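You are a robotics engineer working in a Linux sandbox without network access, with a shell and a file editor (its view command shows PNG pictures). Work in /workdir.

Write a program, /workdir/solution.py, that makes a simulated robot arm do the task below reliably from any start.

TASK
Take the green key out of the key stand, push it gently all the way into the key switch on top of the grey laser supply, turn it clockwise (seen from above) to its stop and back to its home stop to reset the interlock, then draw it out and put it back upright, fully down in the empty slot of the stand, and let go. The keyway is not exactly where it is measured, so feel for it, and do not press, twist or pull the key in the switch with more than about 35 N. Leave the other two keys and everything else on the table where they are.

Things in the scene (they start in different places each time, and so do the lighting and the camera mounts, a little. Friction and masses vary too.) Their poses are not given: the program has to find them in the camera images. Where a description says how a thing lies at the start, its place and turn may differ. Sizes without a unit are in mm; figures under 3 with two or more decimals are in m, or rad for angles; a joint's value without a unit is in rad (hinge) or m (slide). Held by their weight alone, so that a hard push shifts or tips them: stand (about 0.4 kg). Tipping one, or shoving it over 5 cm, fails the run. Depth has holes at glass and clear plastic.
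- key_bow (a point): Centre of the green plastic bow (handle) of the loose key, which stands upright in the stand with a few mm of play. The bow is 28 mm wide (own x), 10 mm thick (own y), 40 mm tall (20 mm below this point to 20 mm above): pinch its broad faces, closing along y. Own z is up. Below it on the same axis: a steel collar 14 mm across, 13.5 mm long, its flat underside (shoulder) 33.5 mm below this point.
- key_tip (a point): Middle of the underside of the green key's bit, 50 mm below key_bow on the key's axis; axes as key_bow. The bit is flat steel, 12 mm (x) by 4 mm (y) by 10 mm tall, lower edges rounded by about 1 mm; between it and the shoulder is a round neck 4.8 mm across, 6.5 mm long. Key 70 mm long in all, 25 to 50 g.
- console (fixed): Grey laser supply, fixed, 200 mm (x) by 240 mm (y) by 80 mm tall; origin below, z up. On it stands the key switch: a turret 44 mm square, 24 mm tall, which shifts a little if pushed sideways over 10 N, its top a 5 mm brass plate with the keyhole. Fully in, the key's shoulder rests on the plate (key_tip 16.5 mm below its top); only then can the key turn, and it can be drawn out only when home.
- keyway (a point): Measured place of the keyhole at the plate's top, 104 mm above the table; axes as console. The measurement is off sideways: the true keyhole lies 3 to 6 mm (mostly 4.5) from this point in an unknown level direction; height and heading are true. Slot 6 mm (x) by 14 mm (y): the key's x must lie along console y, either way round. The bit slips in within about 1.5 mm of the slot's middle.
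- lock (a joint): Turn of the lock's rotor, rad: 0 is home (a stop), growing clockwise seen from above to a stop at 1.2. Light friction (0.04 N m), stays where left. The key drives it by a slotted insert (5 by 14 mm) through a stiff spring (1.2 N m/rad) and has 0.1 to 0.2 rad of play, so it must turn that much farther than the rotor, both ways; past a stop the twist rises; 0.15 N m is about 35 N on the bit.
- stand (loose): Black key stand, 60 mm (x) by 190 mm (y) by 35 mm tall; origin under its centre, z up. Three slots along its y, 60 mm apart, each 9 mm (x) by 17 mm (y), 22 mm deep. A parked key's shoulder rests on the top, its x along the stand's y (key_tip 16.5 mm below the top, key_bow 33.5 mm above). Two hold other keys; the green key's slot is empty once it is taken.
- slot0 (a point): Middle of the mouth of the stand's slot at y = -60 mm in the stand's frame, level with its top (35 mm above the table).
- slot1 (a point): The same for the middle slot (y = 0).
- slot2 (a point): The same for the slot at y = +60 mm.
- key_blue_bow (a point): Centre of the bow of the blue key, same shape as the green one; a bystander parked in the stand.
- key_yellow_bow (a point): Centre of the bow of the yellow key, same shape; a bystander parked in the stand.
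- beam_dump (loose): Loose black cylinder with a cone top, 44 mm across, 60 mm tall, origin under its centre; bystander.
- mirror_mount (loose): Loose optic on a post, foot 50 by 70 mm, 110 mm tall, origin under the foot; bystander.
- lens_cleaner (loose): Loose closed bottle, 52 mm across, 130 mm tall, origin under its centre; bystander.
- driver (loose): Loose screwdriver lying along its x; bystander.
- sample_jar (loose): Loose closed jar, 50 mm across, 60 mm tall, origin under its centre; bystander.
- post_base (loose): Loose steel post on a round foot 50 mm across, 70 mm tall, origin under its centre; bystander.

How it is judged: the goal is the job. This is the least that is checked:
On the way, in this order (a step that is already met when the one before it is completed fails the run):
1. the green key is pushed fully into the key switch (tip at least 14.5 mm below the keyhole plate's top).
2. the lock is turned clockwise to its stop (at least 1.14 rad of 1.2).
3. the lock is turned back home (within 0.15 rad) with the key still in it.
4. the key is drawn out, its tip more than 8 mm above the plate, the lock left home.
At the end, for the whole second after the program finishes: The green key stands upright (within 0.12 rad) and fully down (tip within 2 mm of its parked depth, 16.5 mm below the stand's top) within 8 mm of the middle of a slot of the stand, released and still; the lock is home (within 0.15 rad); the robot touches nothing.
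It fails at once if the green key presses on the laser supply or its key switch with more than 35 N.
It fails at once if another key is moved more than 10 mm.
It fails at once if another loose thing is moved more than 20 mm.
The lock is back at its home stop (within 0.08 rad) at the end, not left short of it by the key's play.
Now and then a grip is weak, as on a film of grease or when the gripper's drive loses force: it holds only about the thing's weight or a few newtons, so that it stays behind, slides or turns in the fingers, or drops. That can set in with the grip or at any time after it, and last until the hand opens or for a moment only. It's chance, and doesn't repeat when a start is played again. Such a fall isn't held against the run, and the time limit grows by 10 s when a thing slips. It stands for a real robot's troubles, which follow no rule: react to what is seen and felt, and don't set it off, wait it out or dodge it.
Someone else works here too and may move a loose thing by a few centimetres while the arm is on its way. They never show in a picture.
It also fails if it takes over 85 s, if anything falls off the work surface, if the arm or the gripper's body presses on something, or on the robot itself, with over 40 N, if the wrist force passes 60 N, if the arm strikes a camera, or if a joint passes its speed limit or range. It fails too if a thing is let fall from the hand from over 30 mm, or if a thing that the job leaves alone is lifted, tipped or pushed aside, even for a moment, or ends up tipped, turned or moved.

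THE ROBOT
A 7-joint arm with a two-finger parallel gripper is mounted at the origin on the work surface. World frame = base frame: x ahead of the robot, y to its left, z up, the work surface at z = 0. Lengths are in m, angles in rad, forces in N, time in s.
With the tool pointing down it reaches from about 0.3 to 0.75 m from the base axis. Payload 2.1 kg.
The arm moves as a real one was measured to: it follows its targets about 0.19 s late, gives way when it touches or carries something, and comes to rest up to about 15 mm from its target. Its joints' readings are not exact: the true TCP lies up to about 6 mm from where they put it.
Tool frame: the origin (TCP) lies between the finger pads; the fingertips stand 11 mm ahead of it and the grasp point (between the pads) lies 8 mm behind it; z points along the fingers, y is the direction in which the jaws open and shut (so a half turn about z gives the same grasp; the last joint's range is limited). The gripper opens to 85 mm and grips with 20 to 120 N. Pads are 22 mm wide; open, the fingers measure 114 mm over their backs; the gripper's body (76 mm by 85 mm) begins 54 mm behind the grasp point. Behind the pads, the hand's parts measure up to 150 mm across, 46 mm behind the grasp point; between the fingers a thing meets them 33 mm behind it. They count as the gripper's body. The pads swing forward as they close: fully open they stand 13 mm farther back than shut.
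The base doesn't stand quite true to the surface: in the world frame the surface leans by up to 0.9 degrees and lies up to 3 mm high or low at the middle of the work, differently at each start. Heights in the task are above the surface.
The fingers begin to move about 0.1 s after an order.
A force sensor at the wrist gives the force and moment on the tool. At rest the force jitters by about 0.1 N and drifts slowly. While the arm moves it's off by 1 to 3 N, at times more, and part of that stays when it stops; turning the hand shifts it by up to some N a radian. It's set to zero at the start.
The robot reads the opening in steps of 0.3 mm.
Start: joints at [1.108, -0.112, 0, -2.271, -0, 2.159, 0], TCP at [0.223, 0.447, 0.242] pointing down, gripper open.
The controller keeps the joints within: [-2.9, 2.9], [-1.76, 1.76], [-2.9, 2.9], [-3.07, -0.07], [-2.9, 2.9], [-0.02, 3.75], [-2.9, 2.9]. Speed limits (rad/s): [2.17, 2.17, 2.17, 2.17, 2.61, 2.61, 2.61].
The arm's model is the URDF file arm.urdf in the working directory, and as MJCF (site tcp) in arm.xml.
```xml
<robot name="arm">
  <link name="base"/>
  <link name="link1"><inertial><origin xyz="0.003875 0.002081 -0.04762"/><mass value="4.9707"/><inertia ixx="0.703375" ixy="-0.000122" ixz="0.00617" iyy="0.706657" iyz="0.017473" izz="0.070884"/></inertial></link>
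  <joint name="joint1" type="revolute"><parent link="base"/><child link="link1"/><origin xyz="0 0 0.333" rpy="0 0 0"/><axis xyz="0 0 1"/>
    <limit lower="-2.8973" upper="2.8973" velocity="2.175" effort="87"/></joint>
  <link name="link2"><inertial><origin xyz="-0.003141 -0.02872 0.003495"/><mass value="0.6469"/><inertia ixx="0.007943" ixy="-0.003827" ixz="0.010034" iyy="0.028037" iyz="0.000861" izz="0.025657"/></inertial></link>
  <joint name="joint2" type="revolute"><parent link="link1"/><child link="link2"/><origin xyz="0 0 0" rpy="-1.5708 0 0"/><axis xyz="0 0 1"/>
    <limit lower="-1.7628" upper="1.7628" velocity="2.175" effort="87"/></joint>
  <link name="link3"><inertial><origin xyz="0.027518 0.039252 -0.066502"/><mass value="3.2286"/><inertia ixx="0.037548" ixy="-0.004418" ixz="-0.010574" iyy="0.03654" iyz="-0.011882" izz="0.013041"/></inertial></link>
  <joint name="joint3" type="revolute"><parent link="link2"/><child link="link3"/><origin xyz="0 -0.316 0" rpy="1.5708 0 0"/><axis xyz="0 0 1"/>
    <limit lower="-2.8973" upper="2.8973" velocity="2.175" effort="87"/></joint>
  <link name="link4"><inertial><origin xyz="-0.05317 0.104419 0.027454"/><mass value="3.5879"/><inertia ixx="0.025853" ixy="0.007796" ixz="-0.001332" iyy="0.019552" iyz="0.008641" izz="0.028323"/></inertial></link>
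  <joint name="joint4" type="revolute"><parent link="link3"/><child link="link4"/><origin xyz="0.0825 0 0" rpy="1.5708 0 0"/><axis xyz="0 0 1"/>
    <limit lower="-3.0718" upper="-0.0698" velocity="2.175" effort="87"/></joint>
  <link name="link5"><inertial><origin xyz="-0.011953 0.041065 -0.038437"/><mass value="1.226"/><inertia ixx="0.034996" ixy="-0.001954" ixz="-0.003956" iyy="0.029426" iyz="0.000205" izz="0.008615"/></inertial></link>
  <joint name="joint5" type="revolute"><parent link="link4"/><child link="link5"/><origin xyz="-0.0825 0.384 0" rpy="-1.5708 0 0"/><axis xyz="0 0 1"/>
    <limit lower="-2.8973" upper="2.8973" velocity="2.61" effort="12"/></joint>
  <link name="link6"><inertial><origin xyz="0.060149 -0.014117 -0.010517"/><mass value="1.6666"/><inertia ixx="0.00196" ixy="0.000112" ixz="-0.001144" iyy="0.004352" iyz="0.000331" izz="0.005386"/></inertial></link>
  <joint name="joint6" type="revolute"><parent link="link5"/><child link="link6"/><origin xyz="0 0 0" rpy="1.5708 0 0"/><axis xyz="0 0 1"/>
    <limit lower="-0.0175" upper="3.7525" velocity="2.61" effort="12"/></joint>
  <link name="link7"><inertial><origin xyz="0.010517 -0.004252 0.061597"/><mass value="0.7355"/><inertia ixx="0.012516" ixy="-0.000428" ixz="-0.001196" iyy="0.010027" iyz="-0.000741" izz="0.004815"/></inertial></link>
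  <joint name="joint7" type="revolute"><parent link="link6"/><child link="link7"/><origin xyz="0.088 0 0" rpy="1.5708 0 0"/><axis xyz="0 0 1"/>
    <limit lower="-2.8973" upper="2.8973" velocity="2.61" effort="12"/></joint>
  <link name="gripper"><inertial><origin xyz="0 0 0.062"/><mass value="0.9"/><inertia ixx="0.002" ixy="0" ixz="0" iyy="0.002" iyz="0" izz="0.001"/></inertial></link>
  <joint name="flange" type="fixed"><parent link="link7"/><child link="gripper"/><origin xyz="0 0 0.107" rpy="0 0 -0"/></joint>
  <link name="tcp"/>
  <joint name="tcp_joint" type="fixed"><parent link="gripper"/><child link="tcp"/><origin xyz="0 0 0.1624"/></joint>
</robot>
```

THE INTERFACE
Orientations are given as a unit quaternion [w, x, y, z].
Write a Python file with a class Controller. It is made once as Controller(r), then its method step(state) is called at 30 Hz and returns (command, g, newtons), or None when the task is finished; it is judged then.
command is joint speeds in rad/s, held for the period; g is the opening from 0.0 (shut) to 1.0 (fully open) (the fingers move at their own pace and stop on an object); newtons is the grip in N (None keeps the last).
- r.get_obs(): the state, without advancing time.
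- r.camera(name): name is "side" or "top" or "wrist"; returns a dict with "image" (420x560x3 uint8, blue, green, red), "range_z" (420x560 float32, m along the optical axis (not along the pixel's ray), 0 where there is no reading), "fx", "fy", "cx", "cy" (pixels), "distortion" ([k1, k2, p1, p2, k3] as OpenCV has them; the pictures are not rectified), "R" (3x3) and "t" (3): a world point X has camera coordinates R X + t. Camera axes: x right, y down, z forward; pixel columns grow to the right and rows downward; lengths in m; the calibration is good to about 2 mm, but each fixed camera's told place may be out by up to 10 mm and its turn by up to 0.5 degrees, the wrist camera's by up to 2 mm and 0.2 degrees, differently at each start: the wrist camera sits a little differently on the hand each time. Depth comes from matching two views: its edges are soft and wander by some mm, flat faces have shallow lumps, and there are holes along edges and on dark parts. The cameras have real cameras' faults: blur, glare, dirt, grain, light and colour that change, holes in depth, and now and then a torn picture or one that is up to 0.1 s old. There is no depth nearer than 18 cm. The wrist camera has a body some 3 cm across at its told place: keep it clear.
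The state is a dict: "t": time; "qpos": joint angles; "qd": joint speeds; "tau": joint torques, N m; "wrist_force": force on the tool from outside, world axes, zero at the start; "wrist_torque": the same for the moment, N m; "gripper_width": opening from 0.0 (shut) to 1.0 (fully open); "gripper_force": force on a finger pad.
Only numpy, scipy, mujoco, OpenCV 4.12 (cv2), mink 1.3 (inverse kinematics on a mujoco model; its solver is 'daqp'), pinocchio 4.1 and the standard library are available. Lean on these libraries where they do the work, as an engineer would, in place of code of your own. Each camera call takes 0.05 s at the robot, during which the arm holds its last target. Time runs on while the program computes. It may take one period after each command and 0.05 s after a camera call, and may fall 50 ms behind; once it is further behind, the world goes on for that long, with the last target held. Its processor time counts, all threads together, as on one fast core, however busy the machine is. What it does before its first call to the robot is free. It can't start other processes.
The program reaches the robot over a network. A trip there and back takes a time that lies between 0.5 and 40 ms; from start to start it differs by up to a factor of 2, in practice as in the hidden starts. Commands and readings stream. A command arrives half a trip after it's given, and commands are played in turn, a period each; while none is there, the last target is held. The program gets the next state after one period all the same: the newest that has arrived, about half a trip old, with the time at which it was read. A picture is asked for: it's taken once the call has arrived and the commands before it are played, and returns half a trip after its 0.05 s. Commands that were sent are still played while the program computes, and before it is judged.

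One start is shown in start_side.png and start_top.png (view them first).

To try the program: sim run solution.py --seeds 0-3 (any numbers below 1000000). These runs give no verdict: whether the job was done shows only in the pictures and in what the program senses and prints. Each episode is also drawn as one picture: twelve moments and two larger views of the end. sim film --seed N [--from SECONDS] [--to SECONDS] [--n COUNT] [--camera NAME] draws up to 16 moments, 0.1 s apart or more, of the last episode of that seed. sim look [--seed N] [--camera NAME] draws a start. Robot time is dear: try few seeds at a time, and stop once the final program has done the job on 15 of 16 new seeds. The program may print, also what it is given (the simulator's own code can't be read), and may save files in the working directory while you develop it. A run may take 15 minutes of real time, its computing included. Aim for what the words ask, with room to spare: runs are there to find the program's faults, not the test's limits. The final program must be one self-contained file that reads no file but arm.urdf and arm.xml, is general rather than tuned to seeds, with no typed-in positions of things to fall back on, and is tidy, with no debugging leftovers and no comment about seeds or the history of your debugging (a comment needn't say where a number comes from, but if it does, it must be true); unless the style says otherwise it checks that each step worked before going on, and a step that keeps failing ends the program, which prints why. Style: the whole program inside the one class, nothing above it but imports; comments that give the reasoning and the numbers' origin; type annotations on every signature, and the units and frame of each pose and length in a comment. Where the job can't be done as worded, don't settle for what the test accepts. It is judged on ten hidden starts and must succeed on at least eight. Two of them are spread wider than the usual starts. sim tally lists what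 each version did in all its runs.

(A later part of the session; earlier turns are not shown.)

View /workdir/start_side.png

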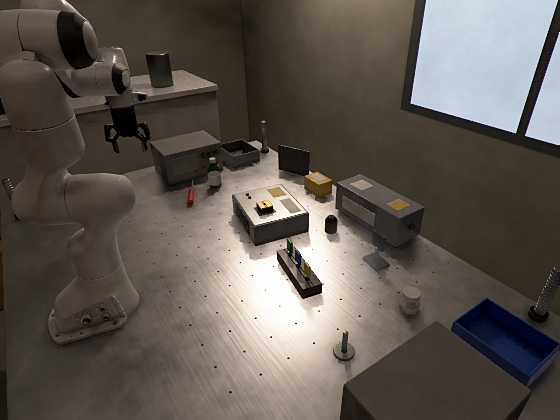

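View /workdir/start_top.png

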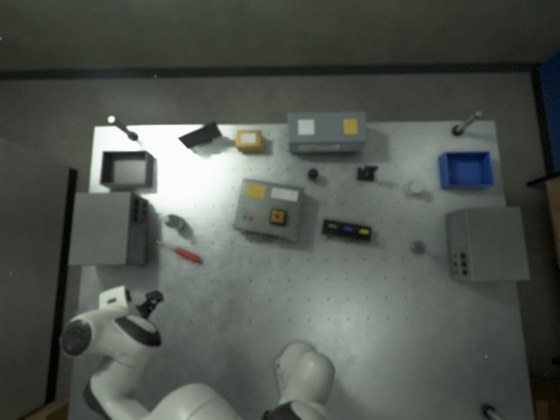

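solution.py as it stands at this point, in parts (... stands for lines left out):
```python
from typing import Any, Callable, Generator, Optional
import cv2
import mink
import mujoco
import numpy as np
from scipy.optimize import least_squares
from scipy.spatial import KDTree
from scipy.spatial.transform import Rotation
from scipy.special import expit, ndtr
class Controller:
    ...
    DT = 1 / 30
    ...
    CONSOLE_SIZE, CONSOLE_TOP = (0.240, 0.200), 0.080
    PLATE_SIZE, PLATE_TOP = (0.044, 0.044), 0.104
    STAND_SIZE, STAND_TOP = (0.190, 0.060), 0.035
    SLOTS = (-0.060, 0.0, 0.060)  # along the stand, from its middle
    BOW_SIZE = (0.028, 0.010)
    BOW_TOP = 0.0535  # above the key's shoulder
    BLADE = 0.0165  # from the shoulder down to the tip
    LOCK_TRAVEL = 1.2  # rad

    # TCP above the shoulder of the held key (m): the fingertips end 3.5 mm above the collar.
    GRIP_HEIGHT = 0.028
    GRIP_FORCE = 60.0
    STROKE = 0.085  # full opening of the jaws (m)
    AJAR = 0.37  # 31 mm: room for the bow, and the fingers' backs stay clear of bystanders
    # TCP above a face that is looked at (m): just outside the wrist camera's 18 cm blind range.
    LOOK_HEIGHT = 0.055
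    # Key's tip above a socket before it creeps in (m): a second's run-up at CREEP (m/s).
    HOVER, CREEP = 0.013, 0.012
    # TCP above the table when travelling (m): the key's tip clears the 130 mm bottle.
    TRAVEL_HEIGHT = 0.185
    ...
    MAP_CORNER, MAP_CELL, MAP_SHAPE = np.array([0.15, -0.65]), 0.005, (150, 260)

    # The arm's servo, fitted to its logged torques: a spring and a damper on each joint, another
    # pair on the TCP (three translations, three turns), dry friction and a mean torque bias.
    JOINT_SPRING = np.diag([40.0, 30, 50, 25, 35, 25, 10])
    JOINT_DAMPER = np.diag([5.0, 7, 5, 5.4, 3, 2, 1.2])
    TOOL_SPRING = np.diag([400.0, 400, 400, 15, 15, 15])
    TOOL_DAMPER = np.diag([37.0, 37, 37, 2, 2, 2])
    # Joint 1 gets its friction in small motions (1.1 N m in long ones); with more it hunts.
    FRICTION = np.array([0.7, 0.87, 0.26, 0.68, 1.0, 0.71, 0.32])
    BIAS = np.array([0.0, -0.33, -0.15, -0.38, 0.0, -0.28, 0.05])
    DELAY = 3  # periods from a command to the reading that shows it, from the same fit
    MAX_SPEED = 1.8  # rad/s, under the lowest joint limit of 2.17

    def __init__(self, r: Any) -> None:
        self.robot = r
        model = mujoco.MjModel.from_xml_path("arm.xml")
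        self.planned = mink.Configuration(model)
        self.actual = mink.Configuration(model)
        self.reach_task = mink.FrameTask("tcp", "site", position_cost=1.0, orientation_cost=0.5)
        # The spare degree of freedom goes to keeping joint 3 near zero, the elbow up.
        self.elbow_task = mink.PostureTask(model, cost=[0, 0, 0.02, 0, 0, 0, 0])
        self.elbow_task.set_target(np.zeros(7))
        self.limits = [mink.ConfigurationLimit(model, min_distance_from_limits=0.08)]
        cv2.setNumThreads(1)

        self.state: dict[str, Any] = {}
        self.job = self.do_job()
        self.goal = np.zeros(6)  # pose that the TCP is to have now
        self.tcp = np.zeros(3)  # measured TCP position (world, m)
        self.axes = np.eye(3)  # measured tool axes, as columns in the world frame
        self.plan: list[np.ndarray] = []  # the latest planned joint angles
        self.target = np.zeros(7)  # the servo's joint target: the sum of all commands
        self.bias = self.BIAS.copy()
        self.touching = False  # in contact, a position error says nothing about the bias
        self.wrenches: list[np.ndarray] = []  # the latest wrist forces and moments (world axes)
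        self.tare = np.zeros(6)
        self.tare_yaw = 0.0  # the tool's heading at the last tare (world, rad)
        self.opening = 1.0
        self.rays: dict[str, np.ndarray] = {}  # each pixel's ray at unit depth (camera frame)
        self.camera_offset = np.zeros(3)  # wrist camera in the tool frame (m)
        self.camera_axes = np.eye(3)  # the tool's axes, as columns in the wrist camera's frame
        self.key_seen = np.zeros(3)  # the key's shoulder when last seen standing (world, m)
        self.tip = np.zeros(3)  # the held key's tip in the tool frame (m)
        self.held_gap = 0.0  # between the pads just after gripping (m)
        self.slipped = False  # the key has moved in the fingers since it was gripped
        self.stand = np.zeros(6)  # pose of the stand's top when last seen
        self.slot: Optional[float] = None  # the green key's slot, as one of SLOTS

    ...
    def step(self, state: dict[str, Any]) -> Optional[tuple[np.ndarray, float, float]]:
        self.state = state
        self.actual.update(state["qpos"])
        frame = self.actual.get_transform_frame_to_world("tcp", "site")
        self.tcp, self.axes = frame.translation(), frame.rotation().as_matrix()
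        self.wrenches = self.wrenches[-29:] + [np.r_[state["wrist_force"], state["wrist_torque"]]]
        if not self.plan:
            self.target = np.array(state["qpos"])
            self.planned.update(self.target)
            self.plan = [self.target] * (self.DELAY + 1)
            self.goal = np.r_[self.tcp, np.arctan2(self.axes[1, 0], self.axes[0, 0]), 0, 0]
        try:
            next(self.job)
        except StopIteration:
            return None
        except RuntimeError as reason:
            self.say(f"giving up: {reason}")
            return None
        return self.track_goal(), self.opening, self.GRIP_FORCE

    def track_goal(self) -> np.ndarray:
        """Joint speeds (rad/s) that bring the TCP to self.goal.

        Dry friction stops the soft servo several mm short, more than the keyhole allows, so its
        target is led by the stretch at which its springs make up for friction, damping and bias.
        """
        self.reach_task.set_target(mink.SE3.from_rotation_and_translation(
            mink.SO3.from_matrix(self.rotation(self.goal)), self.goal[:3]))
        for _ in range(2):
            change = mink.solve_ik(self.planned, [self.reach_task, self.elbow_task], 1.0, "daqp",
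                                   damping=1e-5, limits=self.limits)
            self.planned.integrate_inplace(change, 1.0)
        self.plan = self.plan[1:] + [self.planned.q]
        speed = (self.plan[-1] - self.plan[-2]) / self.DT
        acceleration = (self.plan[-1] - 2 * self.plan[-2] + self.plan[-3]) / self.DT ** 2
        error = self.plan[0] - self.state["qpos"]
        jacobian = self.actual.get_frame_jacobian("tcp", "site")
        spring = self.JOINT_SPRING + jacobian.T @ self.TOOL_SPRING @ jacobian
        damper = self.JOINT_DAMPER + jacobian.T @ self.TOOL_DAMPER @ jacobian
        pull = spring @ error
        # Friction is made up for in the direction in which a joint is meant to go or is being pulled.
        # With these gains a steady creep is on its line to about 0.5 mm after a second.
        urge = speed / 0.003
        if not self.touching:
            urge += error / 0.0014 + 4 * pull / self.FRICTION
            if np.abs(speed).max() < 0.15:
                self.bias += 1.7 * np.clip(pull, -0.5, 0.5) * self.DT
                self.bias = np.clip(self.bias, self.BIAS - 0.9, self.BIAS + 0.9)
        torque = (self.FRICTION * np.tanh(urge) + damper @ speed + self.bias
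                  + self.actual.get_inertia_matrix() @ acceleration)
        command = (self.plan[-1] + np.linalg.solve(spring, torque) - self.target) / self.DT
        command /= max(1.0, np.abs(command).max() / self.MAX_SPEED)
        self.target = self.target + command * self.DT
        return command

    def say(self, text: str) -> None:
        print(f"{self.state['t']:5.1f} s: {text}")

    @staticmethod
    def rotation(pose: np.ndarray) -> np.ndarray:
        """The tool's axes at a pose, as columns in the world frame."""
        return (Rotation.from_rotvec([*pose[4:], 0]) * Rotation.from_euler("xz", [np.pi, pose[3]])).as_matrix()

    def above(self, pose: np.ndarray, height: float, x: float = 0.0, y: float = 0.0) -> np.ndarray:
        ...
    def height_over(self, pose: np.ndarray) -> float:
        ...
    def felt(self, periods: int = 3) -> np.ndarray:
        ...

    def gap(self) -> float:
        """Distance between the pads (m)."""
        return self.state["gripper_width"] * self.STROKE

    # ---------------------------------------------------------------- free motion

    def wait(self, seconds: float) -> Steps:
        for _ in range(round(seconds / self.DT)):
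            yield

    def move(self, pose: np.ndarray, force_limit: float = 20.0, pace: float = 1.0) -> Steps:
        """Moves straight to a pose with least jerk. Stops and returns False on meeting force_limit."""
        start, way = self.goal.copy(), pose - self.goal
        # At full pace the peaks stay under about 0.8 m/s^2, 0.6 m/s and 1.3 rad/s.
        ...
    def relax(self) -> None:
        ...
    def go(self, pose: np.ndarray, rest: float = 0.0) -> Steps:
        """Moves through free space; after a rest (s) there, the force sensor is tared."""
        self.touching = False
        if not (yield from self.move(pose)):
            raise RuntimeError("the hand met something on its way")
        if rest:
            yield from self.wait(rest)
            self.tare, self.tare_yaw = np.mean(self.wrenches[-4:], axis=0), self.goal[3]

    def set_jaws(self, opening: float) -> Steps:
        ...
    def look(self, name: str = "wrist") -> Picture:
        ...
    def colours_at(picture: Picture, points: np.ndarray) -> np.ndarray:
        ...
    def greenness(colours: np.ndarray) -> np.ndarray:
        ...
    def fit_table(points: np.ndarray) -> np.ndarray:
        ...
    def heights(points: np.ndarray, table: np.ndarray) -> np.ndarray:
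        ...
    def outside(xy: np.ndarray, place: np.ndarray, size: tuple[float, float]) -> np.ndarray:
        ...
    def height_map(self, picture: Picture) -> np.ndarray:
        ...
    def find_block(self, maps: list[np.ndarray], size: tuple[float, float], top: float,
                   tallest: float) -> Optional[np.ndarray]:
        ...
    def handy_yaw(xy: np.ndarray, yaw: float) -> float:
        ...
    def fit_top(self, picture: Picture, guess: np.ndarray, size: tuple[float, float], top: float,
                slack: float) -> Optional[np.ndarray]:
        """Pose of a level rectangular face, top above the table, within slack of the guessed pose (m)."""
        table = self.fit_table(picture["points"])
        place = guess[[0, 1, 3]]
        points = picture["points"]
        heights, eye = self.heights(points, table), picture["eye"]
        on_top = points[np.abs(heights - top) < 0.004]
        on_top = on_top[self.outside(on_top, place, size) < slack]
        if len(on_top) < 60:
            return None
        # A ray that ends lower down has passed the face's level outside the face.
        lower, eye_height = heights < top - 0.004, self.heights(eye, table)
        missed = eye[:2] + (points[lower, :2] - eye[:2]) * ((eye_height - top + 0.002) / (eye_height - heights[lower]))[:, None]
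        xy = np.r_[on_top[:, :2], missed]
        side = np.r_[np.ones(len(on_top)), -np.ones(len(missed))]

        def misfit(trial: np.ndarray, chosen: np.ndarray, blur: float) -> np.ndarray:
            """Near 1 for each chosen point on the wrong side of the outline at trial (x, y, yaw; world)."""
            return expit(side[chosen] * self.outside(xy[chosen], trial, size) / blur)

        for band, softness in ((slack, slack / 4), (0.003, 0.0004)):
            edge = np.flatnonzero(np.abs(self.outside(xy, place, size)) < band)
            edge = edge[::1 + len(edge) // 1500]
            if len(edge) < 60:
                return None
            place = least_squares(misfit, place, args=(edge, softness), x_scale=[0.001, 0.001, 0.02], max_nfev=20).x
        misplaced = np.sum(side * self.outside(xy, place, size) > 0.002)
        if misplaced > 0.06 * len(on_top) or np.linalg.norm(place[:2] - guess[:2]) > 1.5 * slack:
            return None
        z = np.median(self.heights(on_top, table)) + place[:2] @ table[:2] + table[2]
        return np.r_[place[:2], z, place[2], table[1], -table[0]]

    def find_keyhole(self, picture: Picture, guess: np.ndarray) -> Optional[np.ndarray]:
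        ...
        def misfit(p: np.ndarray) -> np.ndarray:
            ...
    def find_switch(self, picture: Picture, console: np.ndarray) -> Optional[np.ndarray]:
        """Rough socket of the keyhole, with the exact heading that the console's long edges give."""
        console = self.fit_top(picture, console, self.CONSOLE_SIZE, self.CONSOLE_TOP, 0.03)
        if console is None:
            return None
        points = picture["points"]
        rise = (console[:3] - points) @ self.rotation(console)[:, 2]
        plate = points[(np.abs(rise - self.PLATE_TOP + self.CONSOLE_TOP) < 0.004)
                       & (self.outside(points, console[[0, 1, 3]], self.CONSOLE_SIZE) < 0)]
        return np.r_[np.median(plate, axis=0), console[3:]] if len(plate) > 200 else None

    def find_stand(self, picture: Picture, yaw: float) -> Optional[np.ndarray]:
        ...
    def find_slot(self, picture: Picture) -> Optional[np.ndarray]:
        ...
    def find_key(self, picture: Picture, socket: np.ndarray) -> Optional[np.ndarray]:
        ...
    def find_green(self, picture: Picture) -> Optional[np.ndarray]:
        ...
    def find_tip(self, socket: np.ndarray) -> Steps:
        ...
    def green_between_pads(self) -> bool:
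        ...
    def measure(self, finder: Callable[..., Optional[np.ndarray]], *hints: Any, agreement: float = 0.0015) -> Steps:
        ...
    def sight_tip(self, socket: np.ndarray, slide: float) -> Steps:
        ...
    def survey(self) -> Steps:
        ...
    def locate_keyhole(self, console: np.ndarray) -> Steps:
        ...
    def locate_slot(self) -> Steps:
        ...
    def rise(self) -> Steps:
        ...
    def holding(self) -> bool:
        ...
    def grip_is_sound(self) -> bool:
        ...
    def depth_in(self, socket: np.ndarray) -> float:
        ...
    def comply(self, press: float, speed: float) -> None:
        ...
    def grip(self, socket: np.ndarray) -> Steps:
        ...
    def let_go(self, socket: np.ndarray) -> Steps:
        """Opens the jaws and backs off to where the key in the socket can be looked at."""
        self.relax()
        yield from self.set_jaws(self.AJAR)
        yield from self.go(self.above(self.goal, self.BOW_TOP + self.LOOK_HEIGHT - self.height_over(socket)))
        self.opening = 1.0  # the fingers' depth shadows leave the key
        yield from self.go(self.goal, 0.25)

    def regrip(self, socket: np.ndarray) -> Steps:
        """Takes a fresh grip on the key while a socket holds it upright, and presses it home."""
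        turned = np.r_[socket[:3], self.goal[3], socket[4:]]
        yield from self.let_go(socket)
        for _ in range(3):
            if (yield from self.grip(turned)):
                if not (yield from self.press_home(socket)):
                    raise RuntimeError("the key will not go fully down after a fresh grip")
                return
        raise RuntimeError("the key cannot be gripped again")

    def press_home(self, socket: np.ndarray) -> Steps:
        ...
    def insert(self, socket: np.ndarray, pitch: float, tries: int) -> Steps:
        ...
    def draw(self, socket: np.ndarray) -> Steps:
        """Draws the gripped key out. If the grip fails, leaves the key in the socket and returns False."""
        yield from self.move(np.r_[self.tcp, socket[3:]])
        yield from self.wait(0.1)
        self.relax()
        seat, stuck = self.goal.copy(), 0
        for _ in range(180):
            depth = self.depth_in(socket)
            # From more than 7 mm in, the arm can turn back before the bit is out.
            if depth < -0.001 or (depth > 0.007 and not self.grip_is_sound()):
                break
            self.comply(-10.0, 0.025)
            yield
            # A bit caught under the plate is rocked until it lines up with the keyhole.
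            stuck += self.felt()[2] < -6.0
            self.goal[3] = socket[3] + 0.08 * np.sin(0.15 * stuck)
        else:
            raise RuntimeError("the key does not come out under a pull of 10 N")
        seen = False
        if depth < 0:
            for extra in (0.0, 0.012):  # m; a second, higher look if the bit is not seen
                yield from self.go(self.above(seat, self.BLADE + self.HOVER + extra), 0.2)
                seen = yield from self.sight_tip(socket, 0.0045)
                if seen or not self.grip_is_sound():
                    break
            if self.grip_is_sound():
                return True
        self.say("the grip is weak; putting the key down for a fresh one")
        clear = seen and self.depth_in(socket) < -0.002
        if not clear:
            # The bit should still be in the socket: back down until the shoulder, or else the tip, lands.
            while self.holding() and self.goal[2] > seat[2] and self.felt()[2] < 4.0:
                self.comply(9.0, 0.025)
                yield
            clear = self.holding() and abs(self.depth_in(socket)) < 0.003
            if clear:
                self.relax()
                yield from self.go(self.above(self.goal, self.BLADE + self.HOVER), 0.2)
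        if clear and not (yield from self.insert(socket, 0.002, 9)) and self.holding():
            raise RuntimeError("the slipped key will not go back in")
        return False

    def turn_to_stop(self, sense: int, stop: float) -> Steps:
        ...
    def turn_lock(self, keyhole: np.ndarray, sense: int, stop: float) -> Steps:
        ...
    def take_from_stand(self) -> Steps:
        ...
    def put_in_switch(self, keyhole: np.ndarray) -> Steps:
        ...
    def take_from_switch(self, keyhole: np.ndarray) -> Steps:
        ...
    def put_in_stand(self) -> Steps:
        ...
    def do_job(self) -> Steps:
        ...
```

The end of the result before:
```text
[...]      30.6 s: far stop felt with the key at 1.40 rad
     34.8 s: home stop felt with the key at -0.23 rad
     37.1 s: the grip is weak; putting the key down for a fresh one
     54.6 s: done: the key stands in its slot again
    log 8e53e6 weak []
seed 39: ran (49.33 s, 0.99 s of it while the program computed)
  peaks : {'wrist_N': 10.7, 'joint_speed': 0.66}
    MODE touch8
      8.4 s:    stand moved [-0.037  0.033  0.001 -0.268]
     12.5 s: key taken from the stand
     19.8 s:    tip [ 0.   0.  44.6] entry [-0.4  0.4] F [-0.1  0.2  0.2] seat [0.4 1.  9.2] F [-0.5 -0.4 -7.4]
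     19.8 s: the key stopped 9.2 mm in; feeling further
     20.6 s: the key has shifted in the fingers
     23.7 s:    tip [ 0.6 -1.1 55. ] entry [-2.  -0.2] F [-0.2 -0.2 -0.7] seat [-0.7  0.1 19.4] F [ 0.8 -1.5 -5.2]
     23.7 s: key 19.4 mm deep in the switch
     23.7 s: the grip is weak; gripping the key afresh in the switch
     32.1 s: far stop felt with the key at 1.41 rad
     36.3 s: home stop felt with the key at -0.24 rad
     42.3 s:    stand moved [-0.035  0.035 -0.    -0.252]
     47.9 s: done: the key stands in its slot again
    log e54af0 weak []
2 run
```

```bash
cd /workdir; python - <<'E'
s=open('solution.py').read()
def rep(a,b):
    global s
    assert s.count(a)==1,a
    s=s.replace(a,b)
rep('''        # A ray that ends lower down has passed the face's level outside the face.
''','''        # A ray that ends lower down has passed outside the face, taken 2 mm low for rounded edges.
''')
rep('''        missed = eye[:2] + (points[lower, :2] - eye[:2]) * ((eye_height - top + 0.002) / (eye_height - heights[lower]))[:, None]
''','''        share = (eye_height - top + 0.002) / (eye_height - heights[lower])
        missed = eye[:2] + (points[lower, :2] - eye[:2]) * share[:, None]
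''')
rep('''    # Joint 1 gets its friction in small motions (1.1 N m in long ones); with more it hunts.
''','''    # Up to a tenth under the fit. Joint 1 has its value for small motions: with the 1.1 N m of long ones it hunts.
''')
rep("self.wrenches[-29:]","self.wrenches[-4:]")
rep("the exact heading","the precise heading")
rep("    GRIP_FORCE = 60.0\n","    GRIP_FORCE = 60.0  # N, ample for the 10 N with which the key is pushed and pulled\n")
rep("        self.tare = np.zeros(6)\n","        self.tare = np.zeros(6)  # their reading with nothing touched\n")
rep("        self.opening = 1.0\n        self.rays","        self.opening = 1.0  # ordered opening of the jaws, 0 to 1\n        self.rays")
rep('''            if np.abs(speed).max() < 0.15:
''','''            if np.abs(speed).max() < 0.15:  # the bias changes with the pose, and is learnt in slow motion
''')
rep('''        for band, softness in''','''        # Coarse, then fine (m). Holes in the depth give no points, so they pull neither way.
        for band, softness in''')
rep('''    def say(self, text: str) -> None:
''','''    def say(self, text: str) -> None:
        """Reports progress or trouble."""
''')
rep('''    def wait(self, seconds: float) -> Steps:
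''','''    def wait(self, seconds: float) -> Steps:
        """Holds the present goal."""
''')
rep('''        seat, stuck = self.goal.copy(), 0
''','''        seat, stuck = self.goal.copy(), 0  # the TCP's pose with the key fully in; periods of hard pulling
''')
rep('''        turned = np.r_[socket[:3], self.goal[3], socket[4:]]
''','''        turned = np.r_[socket[:3], self.goal[3], socket[4:]]  # the socket's pose at the key's present heading
''')
open('solution.py','w').write(s)
E
awk 'length>120' solution.py; sim run solution.py --seeds 1000-1007 | sed 's/(forces smoothed.*limit)//' | grep -v printed
```

```text
seed 1000: ran (40.23 s, 0.97 s of it while the program computed)
  peaks : {'wrist_N': 6.06, 'joint_speed': 0.5}
     13.1 s: key taken from the stand
     19.5 s: key 16.8 mm deep in the switch
     23.0 s: far stop felt with the key at 1.39 rad
     27.0 s: home stop felt with the key at -0.22 rad
     38.9 s: done: the key stands in its slot again
seed 1001: ran (41.13 s, 0.92 s of it while the program computed)
  peaks : {'wrist_N': 5.73, 'joint_speed': 0.62}
     13.5 s: key taken from the stand
     20.0 s: key 16.8 mm deep in the switch
     23.8 s: far stop felt with the key at 1.42 rad
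     27.8 s: home stop felt with the key at -0.21 rad
     39.8 s: done: the key stands in its slot again
seed 1002: ran (45.58 s, 0.94 s of it while the program computed)
  peaks : {'wrist_N': 6.61, 'joint_speed': 0.48}
     13.2 s: key taken from the stand
     19.4 s: key 16.9 mm deep in the switch
     20.8 s: the grip is weak; gripping the key afresh in the switch
     28.4 s: far stop felt with the key at 1.40 rad
     32.5 s: home stop felt with the key at -0.22 rad
     44.3 s: done: the key stands in its slot again
seed 1003: ran (40.84 s, 0.92 s of it while the program computed)
  peaks : {'wrist_N': 6.34, 'joint_speed': 0.58}
     13.3 s: key taken from the stand
     19.7 s: key 16.8 mm deep in the switch
     23.3 s: far stop felt with the key at 1.40 rad
     27.3 s: home stop felt with the key at -0.22 rad
     39.5 s: done: the key stands in its slot again
seed 1004: ran (40.23 s, 0.9 s of it while the program computed)
  peaks : {'wrist_N': 6.34, 'joint_speed': 0.53}
     13.2 s: key taken from the stand
     19.3 s: key 16.9 mm deep in the switch
     23.1 s: far stop felt with the key at 1.42 rad
     27.2 s: home stop felt with the key at -0.21 rad
     38.9 s: done: the key stands in its slot again
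seed 1005: ran (38.84 s, 0.88 s of it while the program computed)
  peaks : {'wrist_N': 9.16, 'joint_speed': 0.57}
     12.6 s: key taken from the stand
     18.5 s: key 16.7 mm deep in the switch
     22.2 s: far stop felt with the key at 1.41 rad
     26.3 s: home stop felt with the key at -0.23 rad
     37.5 s: done: the key stands in its slot again
seed 1006: ran (41.29 s, 0.94 s of it while the program computed)
  peaks : {'wrist_N': 6.95, 'joint_speed': 0.47}
     13.3 s: key taken from the stand
     19.9 s: key 16.9 mm deep in the switch
     23.8 s: far stop felt with the key at 1.43 rad
     27.9 s: home stop felt with the key at -0.23 rad
     40.0 s: done: the key stands in its slot again
seed 1007: ran (39.03 s, 0.93 s of it while the program computed)
  peaks : {'wrist_N': 6.93, 'joint_speed': 0.49}
     12.7 s: key taken from the stand
     18.6 s: key 16.9 mm deep in the switch
     22.0 s: far stop felt with the key at 1.38 rad
     26.3 s: home stop felt with the key at -0.25 rad
     37.7 s: done: the key stands in its slot again
seed 1000 drawn, picture: /workdir/pics/film_90_1000.png
seed 1001 drawn, picture: /workdir/pics/film_90_1001.png
seed 1002 drawn, picture: /workdir/pics/film_90_1002.png
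seed 1003 drawn, picture: /workdir/pics/film_90_1003.png
seed 1004 drawn, picture: /workdir/pics/film_90_1004.png
seed 1005 drawn, picture: /workdir/pics/film_90_1005.png
seed 1006 drawn, picture: /workdir/pics/film_90_1006.png
seed 1007 drawn, picture: /workdir/pics/film_90_1007.png
8 run
```

```bash
cd /workdir; sim run solution.py --seeds 1008-1015 | sed 's/(forces smoothed.*limit)//' | grep -v -e printed -e drawn
python - <<'E'
import cv2,glob,numpy as np
T=[];U=[]
for s in range(1000,1016):
    im=cv2.imread(glob.glob(f'pics/film_*_{s}.png')[0]);w=cv2.resize(im[675:,:600],(480,360));w=(255*(w/255)**.7).astype('u1');cv2.putText(w,str(s),(400,20),0,.6,(0,255,255),2);T.append(w)
    U.append(cv2.resize(np.hstack([im[50:210,80:250],im[500:660,980:1150]]),None,fx=1.5,fy=1.5))
for n,A in(('m',T),('m2',U)):cv2.imwrite(f'pics/{n}.png',np.vstack([np.hstack(A[i:i+4]) for i in range(0,16,4)]))
E
```

View /workdir/pics/m.png

View /workdir/pics/m2.png

```text
seed 1008: ran (40.84 s, 0.92 s of it while the program computed)
  peaks : {'wrist_N': 6.77, 'joint_speed': 0.66}
     13.2 s: key taken from the stand
     19.7 s: key 17.2 mm deep in the switch
     23.5 s: far stop felt with the key at 1.42 rad
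     27.4 s: home stop felt with the key at -0.21 rad
     39.5 s: done: the key stands in its slot again
seed 1009: ran (44.53 s, 0.95 s of it while the program computed)
  peaks : {'wrist_N': 6.32, 'joint_speed': 0.52}
     11.2 s: the grip is weak; putting the key down for a fresh one
     17.4 s: key taken from the stand
     23.7 s: key 17.0 mm deep in the switch
     27.4 s: far stop felt with the key at 1.41 rad
     31.5 s: home stop felt with the key at -0.22 rad
     43.2 s: done: the key stands in its slot again
seed 1010: ran (38.49 s, 0.92 s of it while the program computed)
  peaks : {'wrist_N': 7.15, 'joint_speed': 0.64}
     12.7 s: key taken from the stand
     18.6 s: key 16.8 mm deep in the switch
     21.9 s: far stop felt with the key at 1.38 rad
     26.1 s: home stop felt with the key at -0.23 rad
     37.2 s: done: the key stands in its slot again
seed 1011: ran (40.94 s, 0.93 s of it while the program computed)
  peaks : {'wrist_N': 5.84, 'joint_speed': 0.55}
     13.5 s: key taken from the stand
     19.9 s: key 16.8 mm deep in the switch
     23.6 s: far stop felt with the key at 1.41 rad
     27.6 s: home stop felt with the key at -0.22 rad
     39.6 s: done: the key stands in its slot again
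seed 1012: ran (40.35 s, 0.93 s of it while the program computed)
  peaks : {'wrist_N': 6.46, 'joint_speed': 0.57}
     13.1 s: key taken from the stand
     19.5 s: key 17.0 mm deep in the switch
     23.1 s: far stop felt with the key at 1.40 rad
     27.2 s: home stop felt with the key at -0.23 rad
     39.0 s: done: the key stands in its slot again
seed 1013: ran (39.52 s, 0.93 s of it while the program computed)
  peaks : {'wrist_N': 6.98, 'joint_speed': 0.53}
     13.0 s: key taken from the stand
     19.0 s: key 16.8 mm deep in the switch
     22.6 s: far stop felt with the key at 1.40 rad
     26.5 s: home stop felt with the key at -0.21 rad
     38.2 s: done: the key stands in its slot again
seed 1014: ran (46.55 s, 0.93 s of it while the program computed)
  peaks : {'wrist_N': 5.96, 'joint_speed': 0.63}
     12.1 s: the grip is weak; putting the key down for a fresh one
     18.2 s: key taken from the stand
     25.0 s: key 16.9 mm deep in the switch
     28.6 s: far stop felt with the key at 1.40 rad
     32.8 s: home stop felt with the key at -0.23 rad
     45.2 s: done: the key stands in its slot again
seed 1015: ran (41.04 s, 0.92 s of it while the program computed)
  peaks : {'wrist_N': 5.67, 'joint_speed': 0.52}
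     13.3 s: key taken from the stand
     19.8 s: key 16.8 mm deep in the switch
     23.6 s: far stop felt with the key at 1.42 rad
     27.8 s: home stop felt with the key at -0.23 rad
     39.7 s: done: the key stands in its slot again
8 run
```

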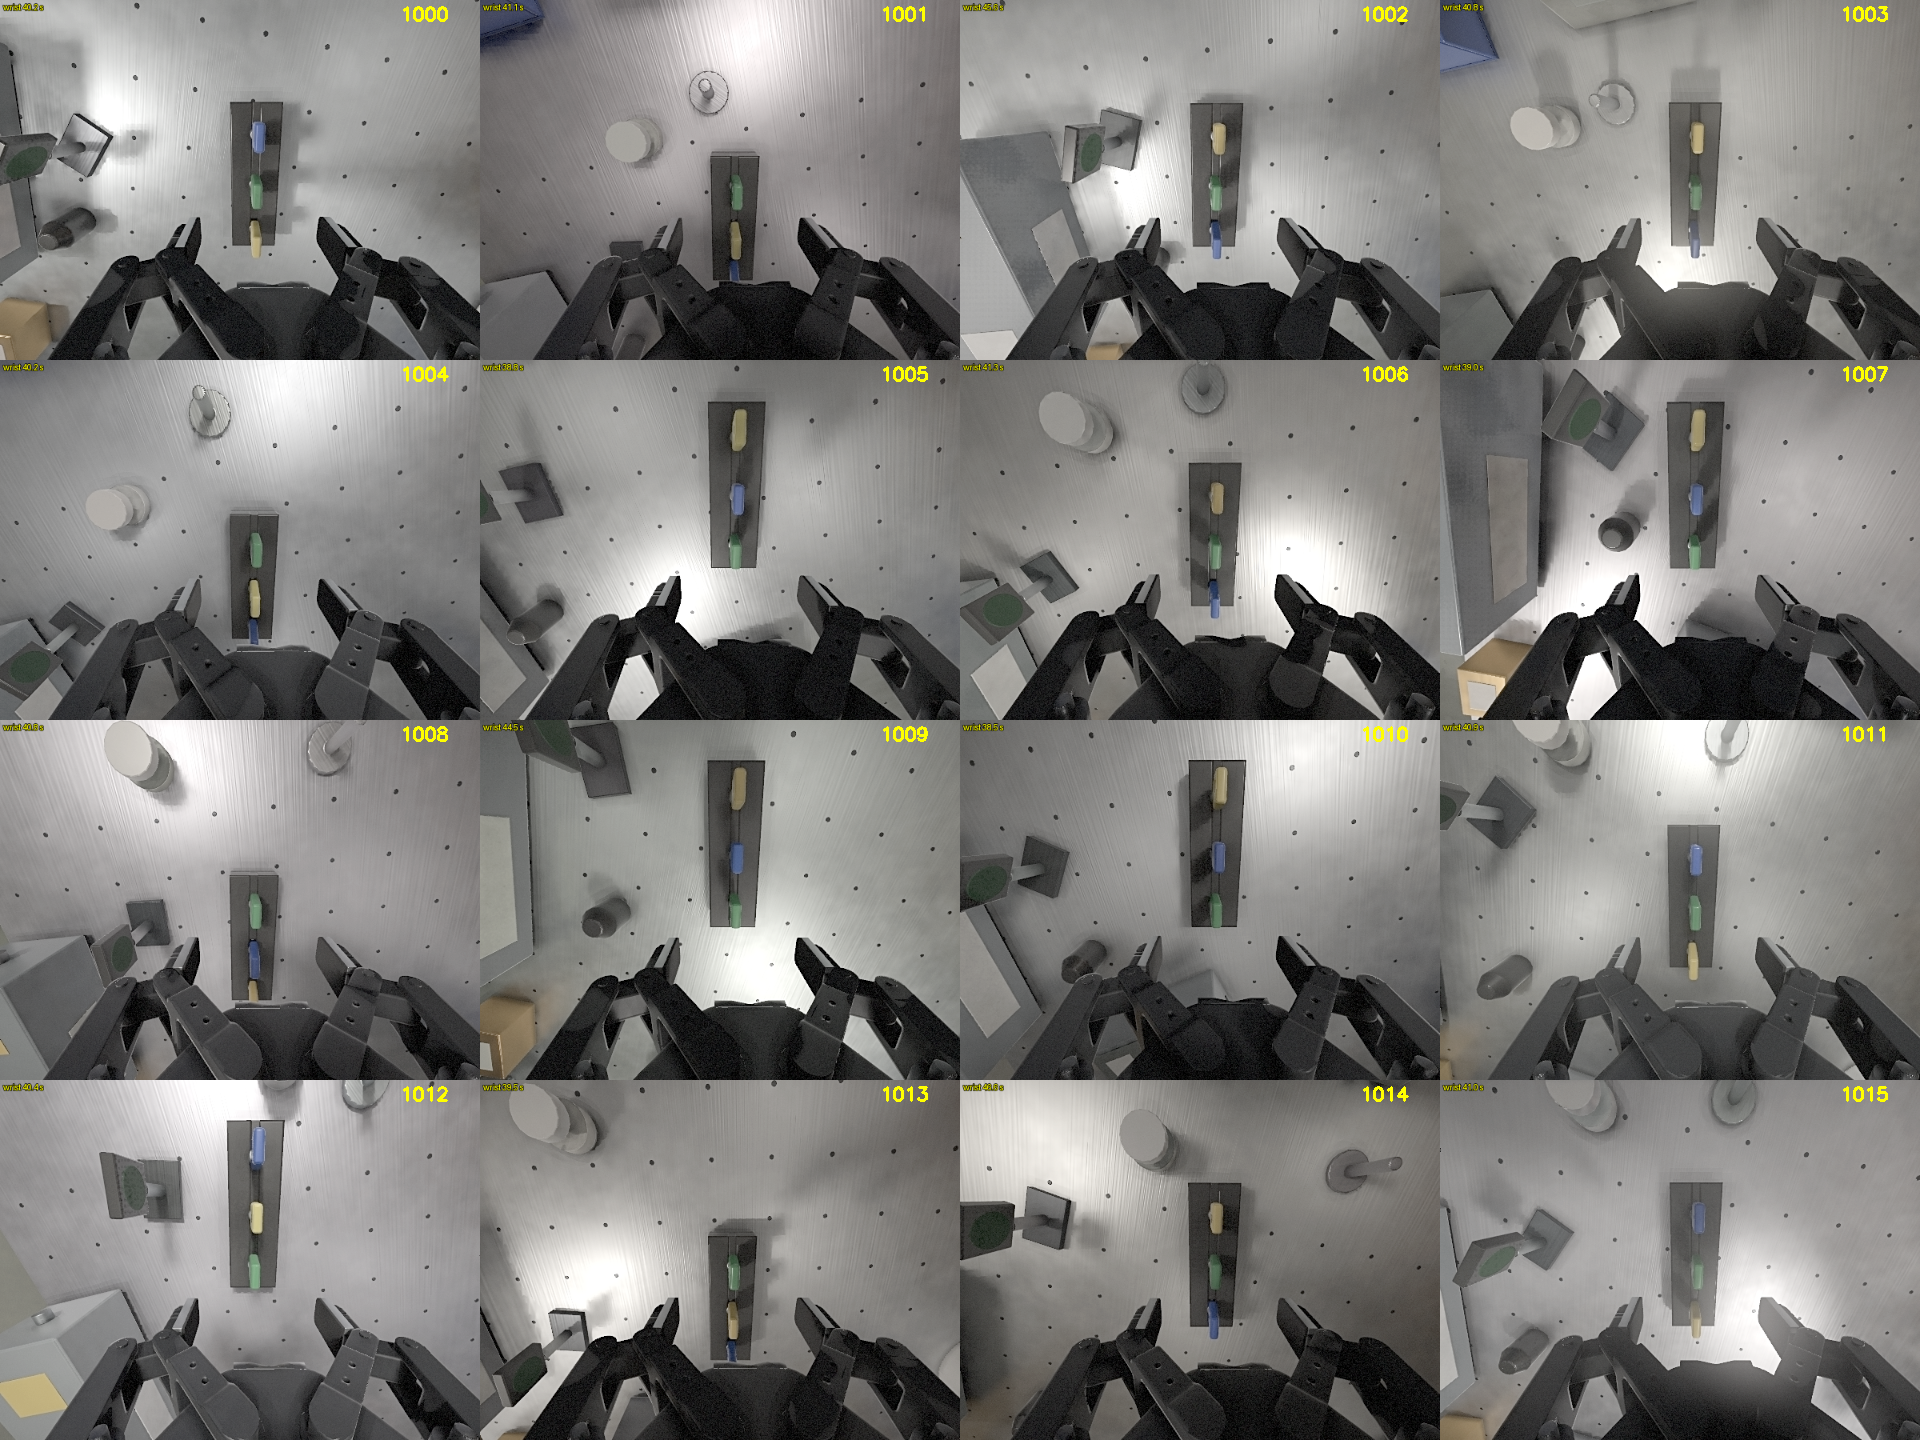

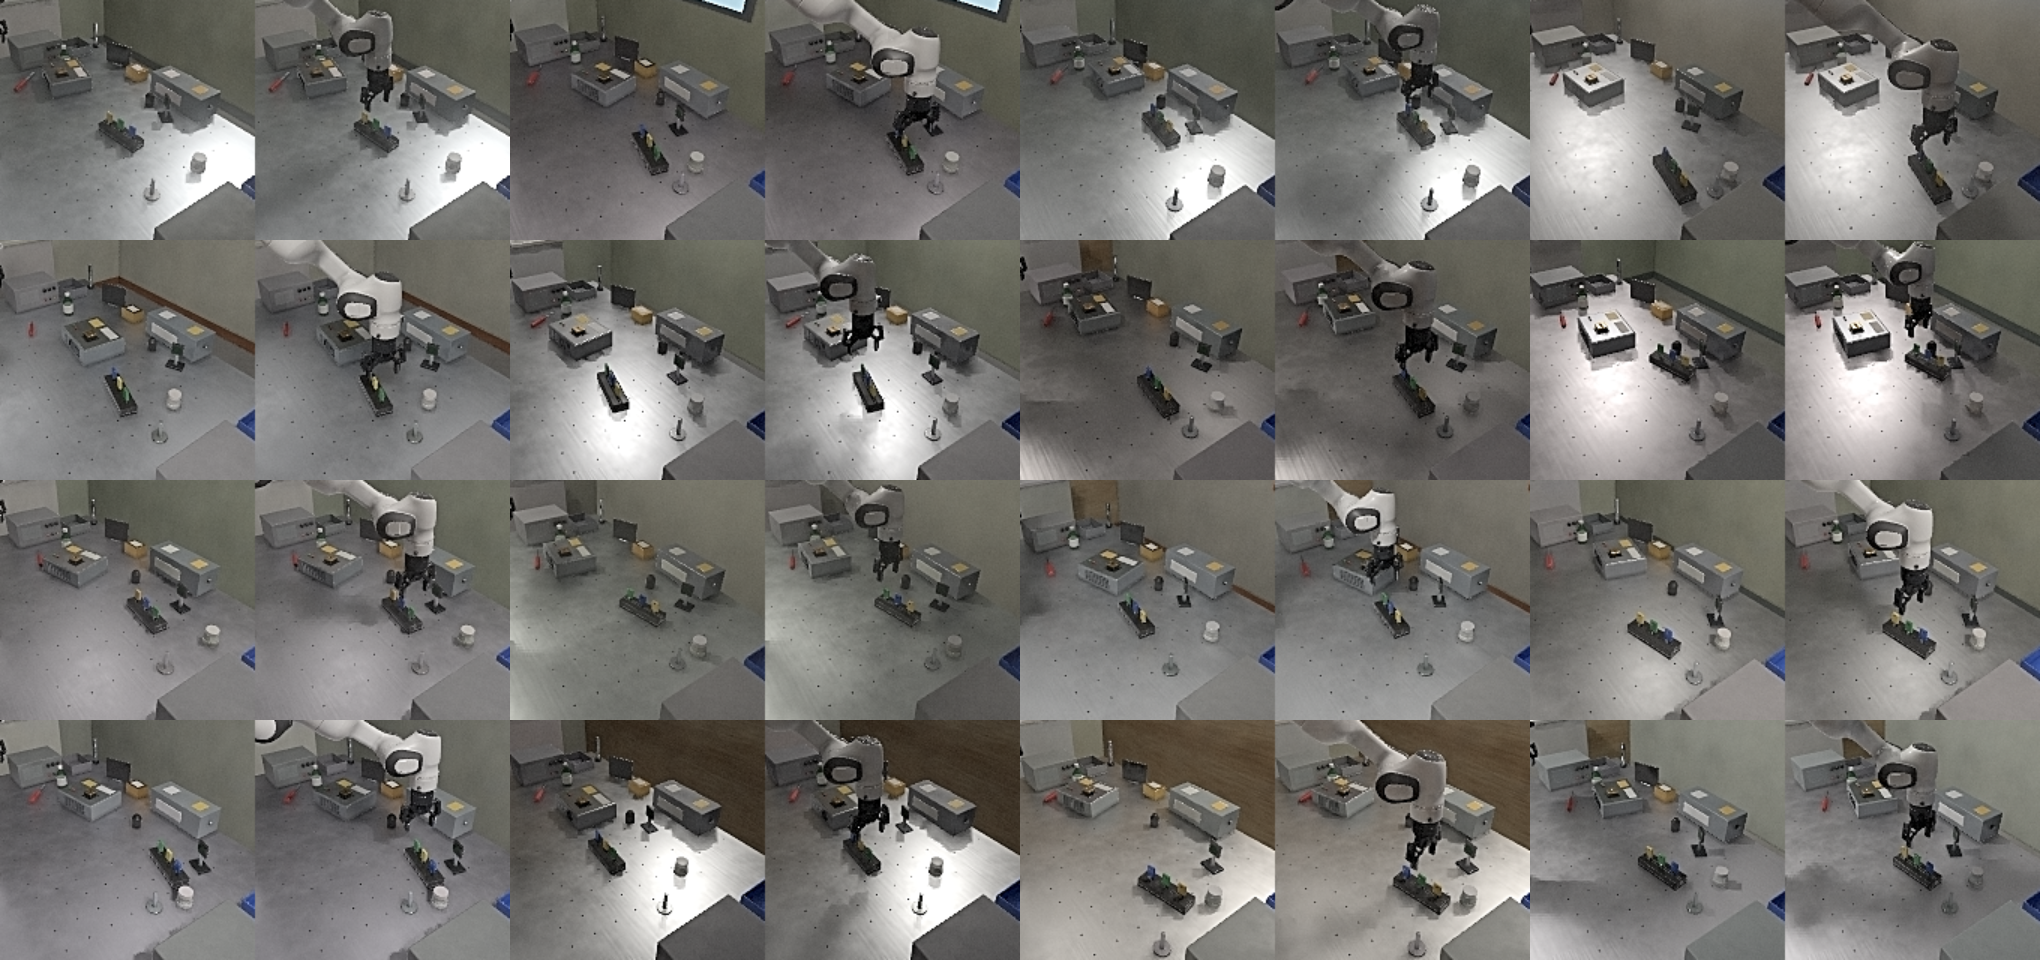

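```bash
cd /workdir; sim tally; rm -rf data __pycache__; grep -n -i -E "seed|debug|pickle|open\(" solution.py; python -m py_compile solution.py && echo ok; rm -rf __pycache__
```

```text
versions 1-3: 12 runs
version 4, dev/logged.py: 4 runs, on seeds 0-3; peak wrist force 17 N, highest fall 0 mm, largest shift of a thing to be left alone 1 mm
version 5, dev/logged.py: 2 runs, on seeds 8-9; peak wrist force 2 N, highest fall 0 mm, largest shift of a thing to be left alone 0 mm
version 6, dev/logged.py: 8 runs, on seeds 10-17; peak wrist force 7 N, highest fall 0 mm, largest shift of a thing to be left alone 3 mm
version 7, dev/logged.py: 1 runs, on seeds 13; peak wrist force 2 N, highest fall 0 mm, largest shift of a thing to be left alone 0 mm
version 8, dev/p0.py: 24 runs, on seeds 100-123; peak wrist force 0 N, highest fall 0 mm, largest shift of a thing to be left alone 0 mm
version 9, dev/logged.py: 8 runs, on seeds 13,17,104,106,109,111,113,116; peak wrist force 11 N, highest fall 0 mm, largest shift of a thing to be left alone 2 mm
version 10, dev/logged.py: 12 runs, on seeds 20-31; peak wrist force 9 N, highest fall 0 mm, largest shift of a thing to be left alone 2 mm
version 11, dev/logged.py: 4 runs, on seeds 22,29,32,109; peak wrist force 7 N, highest fall 0 mm, largest shift of a thing to be left alone 1 mm
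version 12, dev/logged.py: 4 runs, on seeds 33-36; peak wrist force 10 N, highest fall 0 mm, largest shift of a thing to be left alone 0 mm
version 13, dev/logged.py: 1 runs, on seeds 37; peak wrist force 7 N, highest fall 4 mm, largest shift of a thing to be left alone 1 mm
version 14, dev/logged.py: 2 runs, on seeds 38-39; peak wrist force 11 N, highest fall 2 mm, largest shift of a thing to be left alone 0 mm
version 15, solution.py as it stands: 16 runs, on seeds 1000-1015; peak wrist force 9 N, highest fall 0 mm, largest shift of a thing to be left alone 2 mm
ok
```

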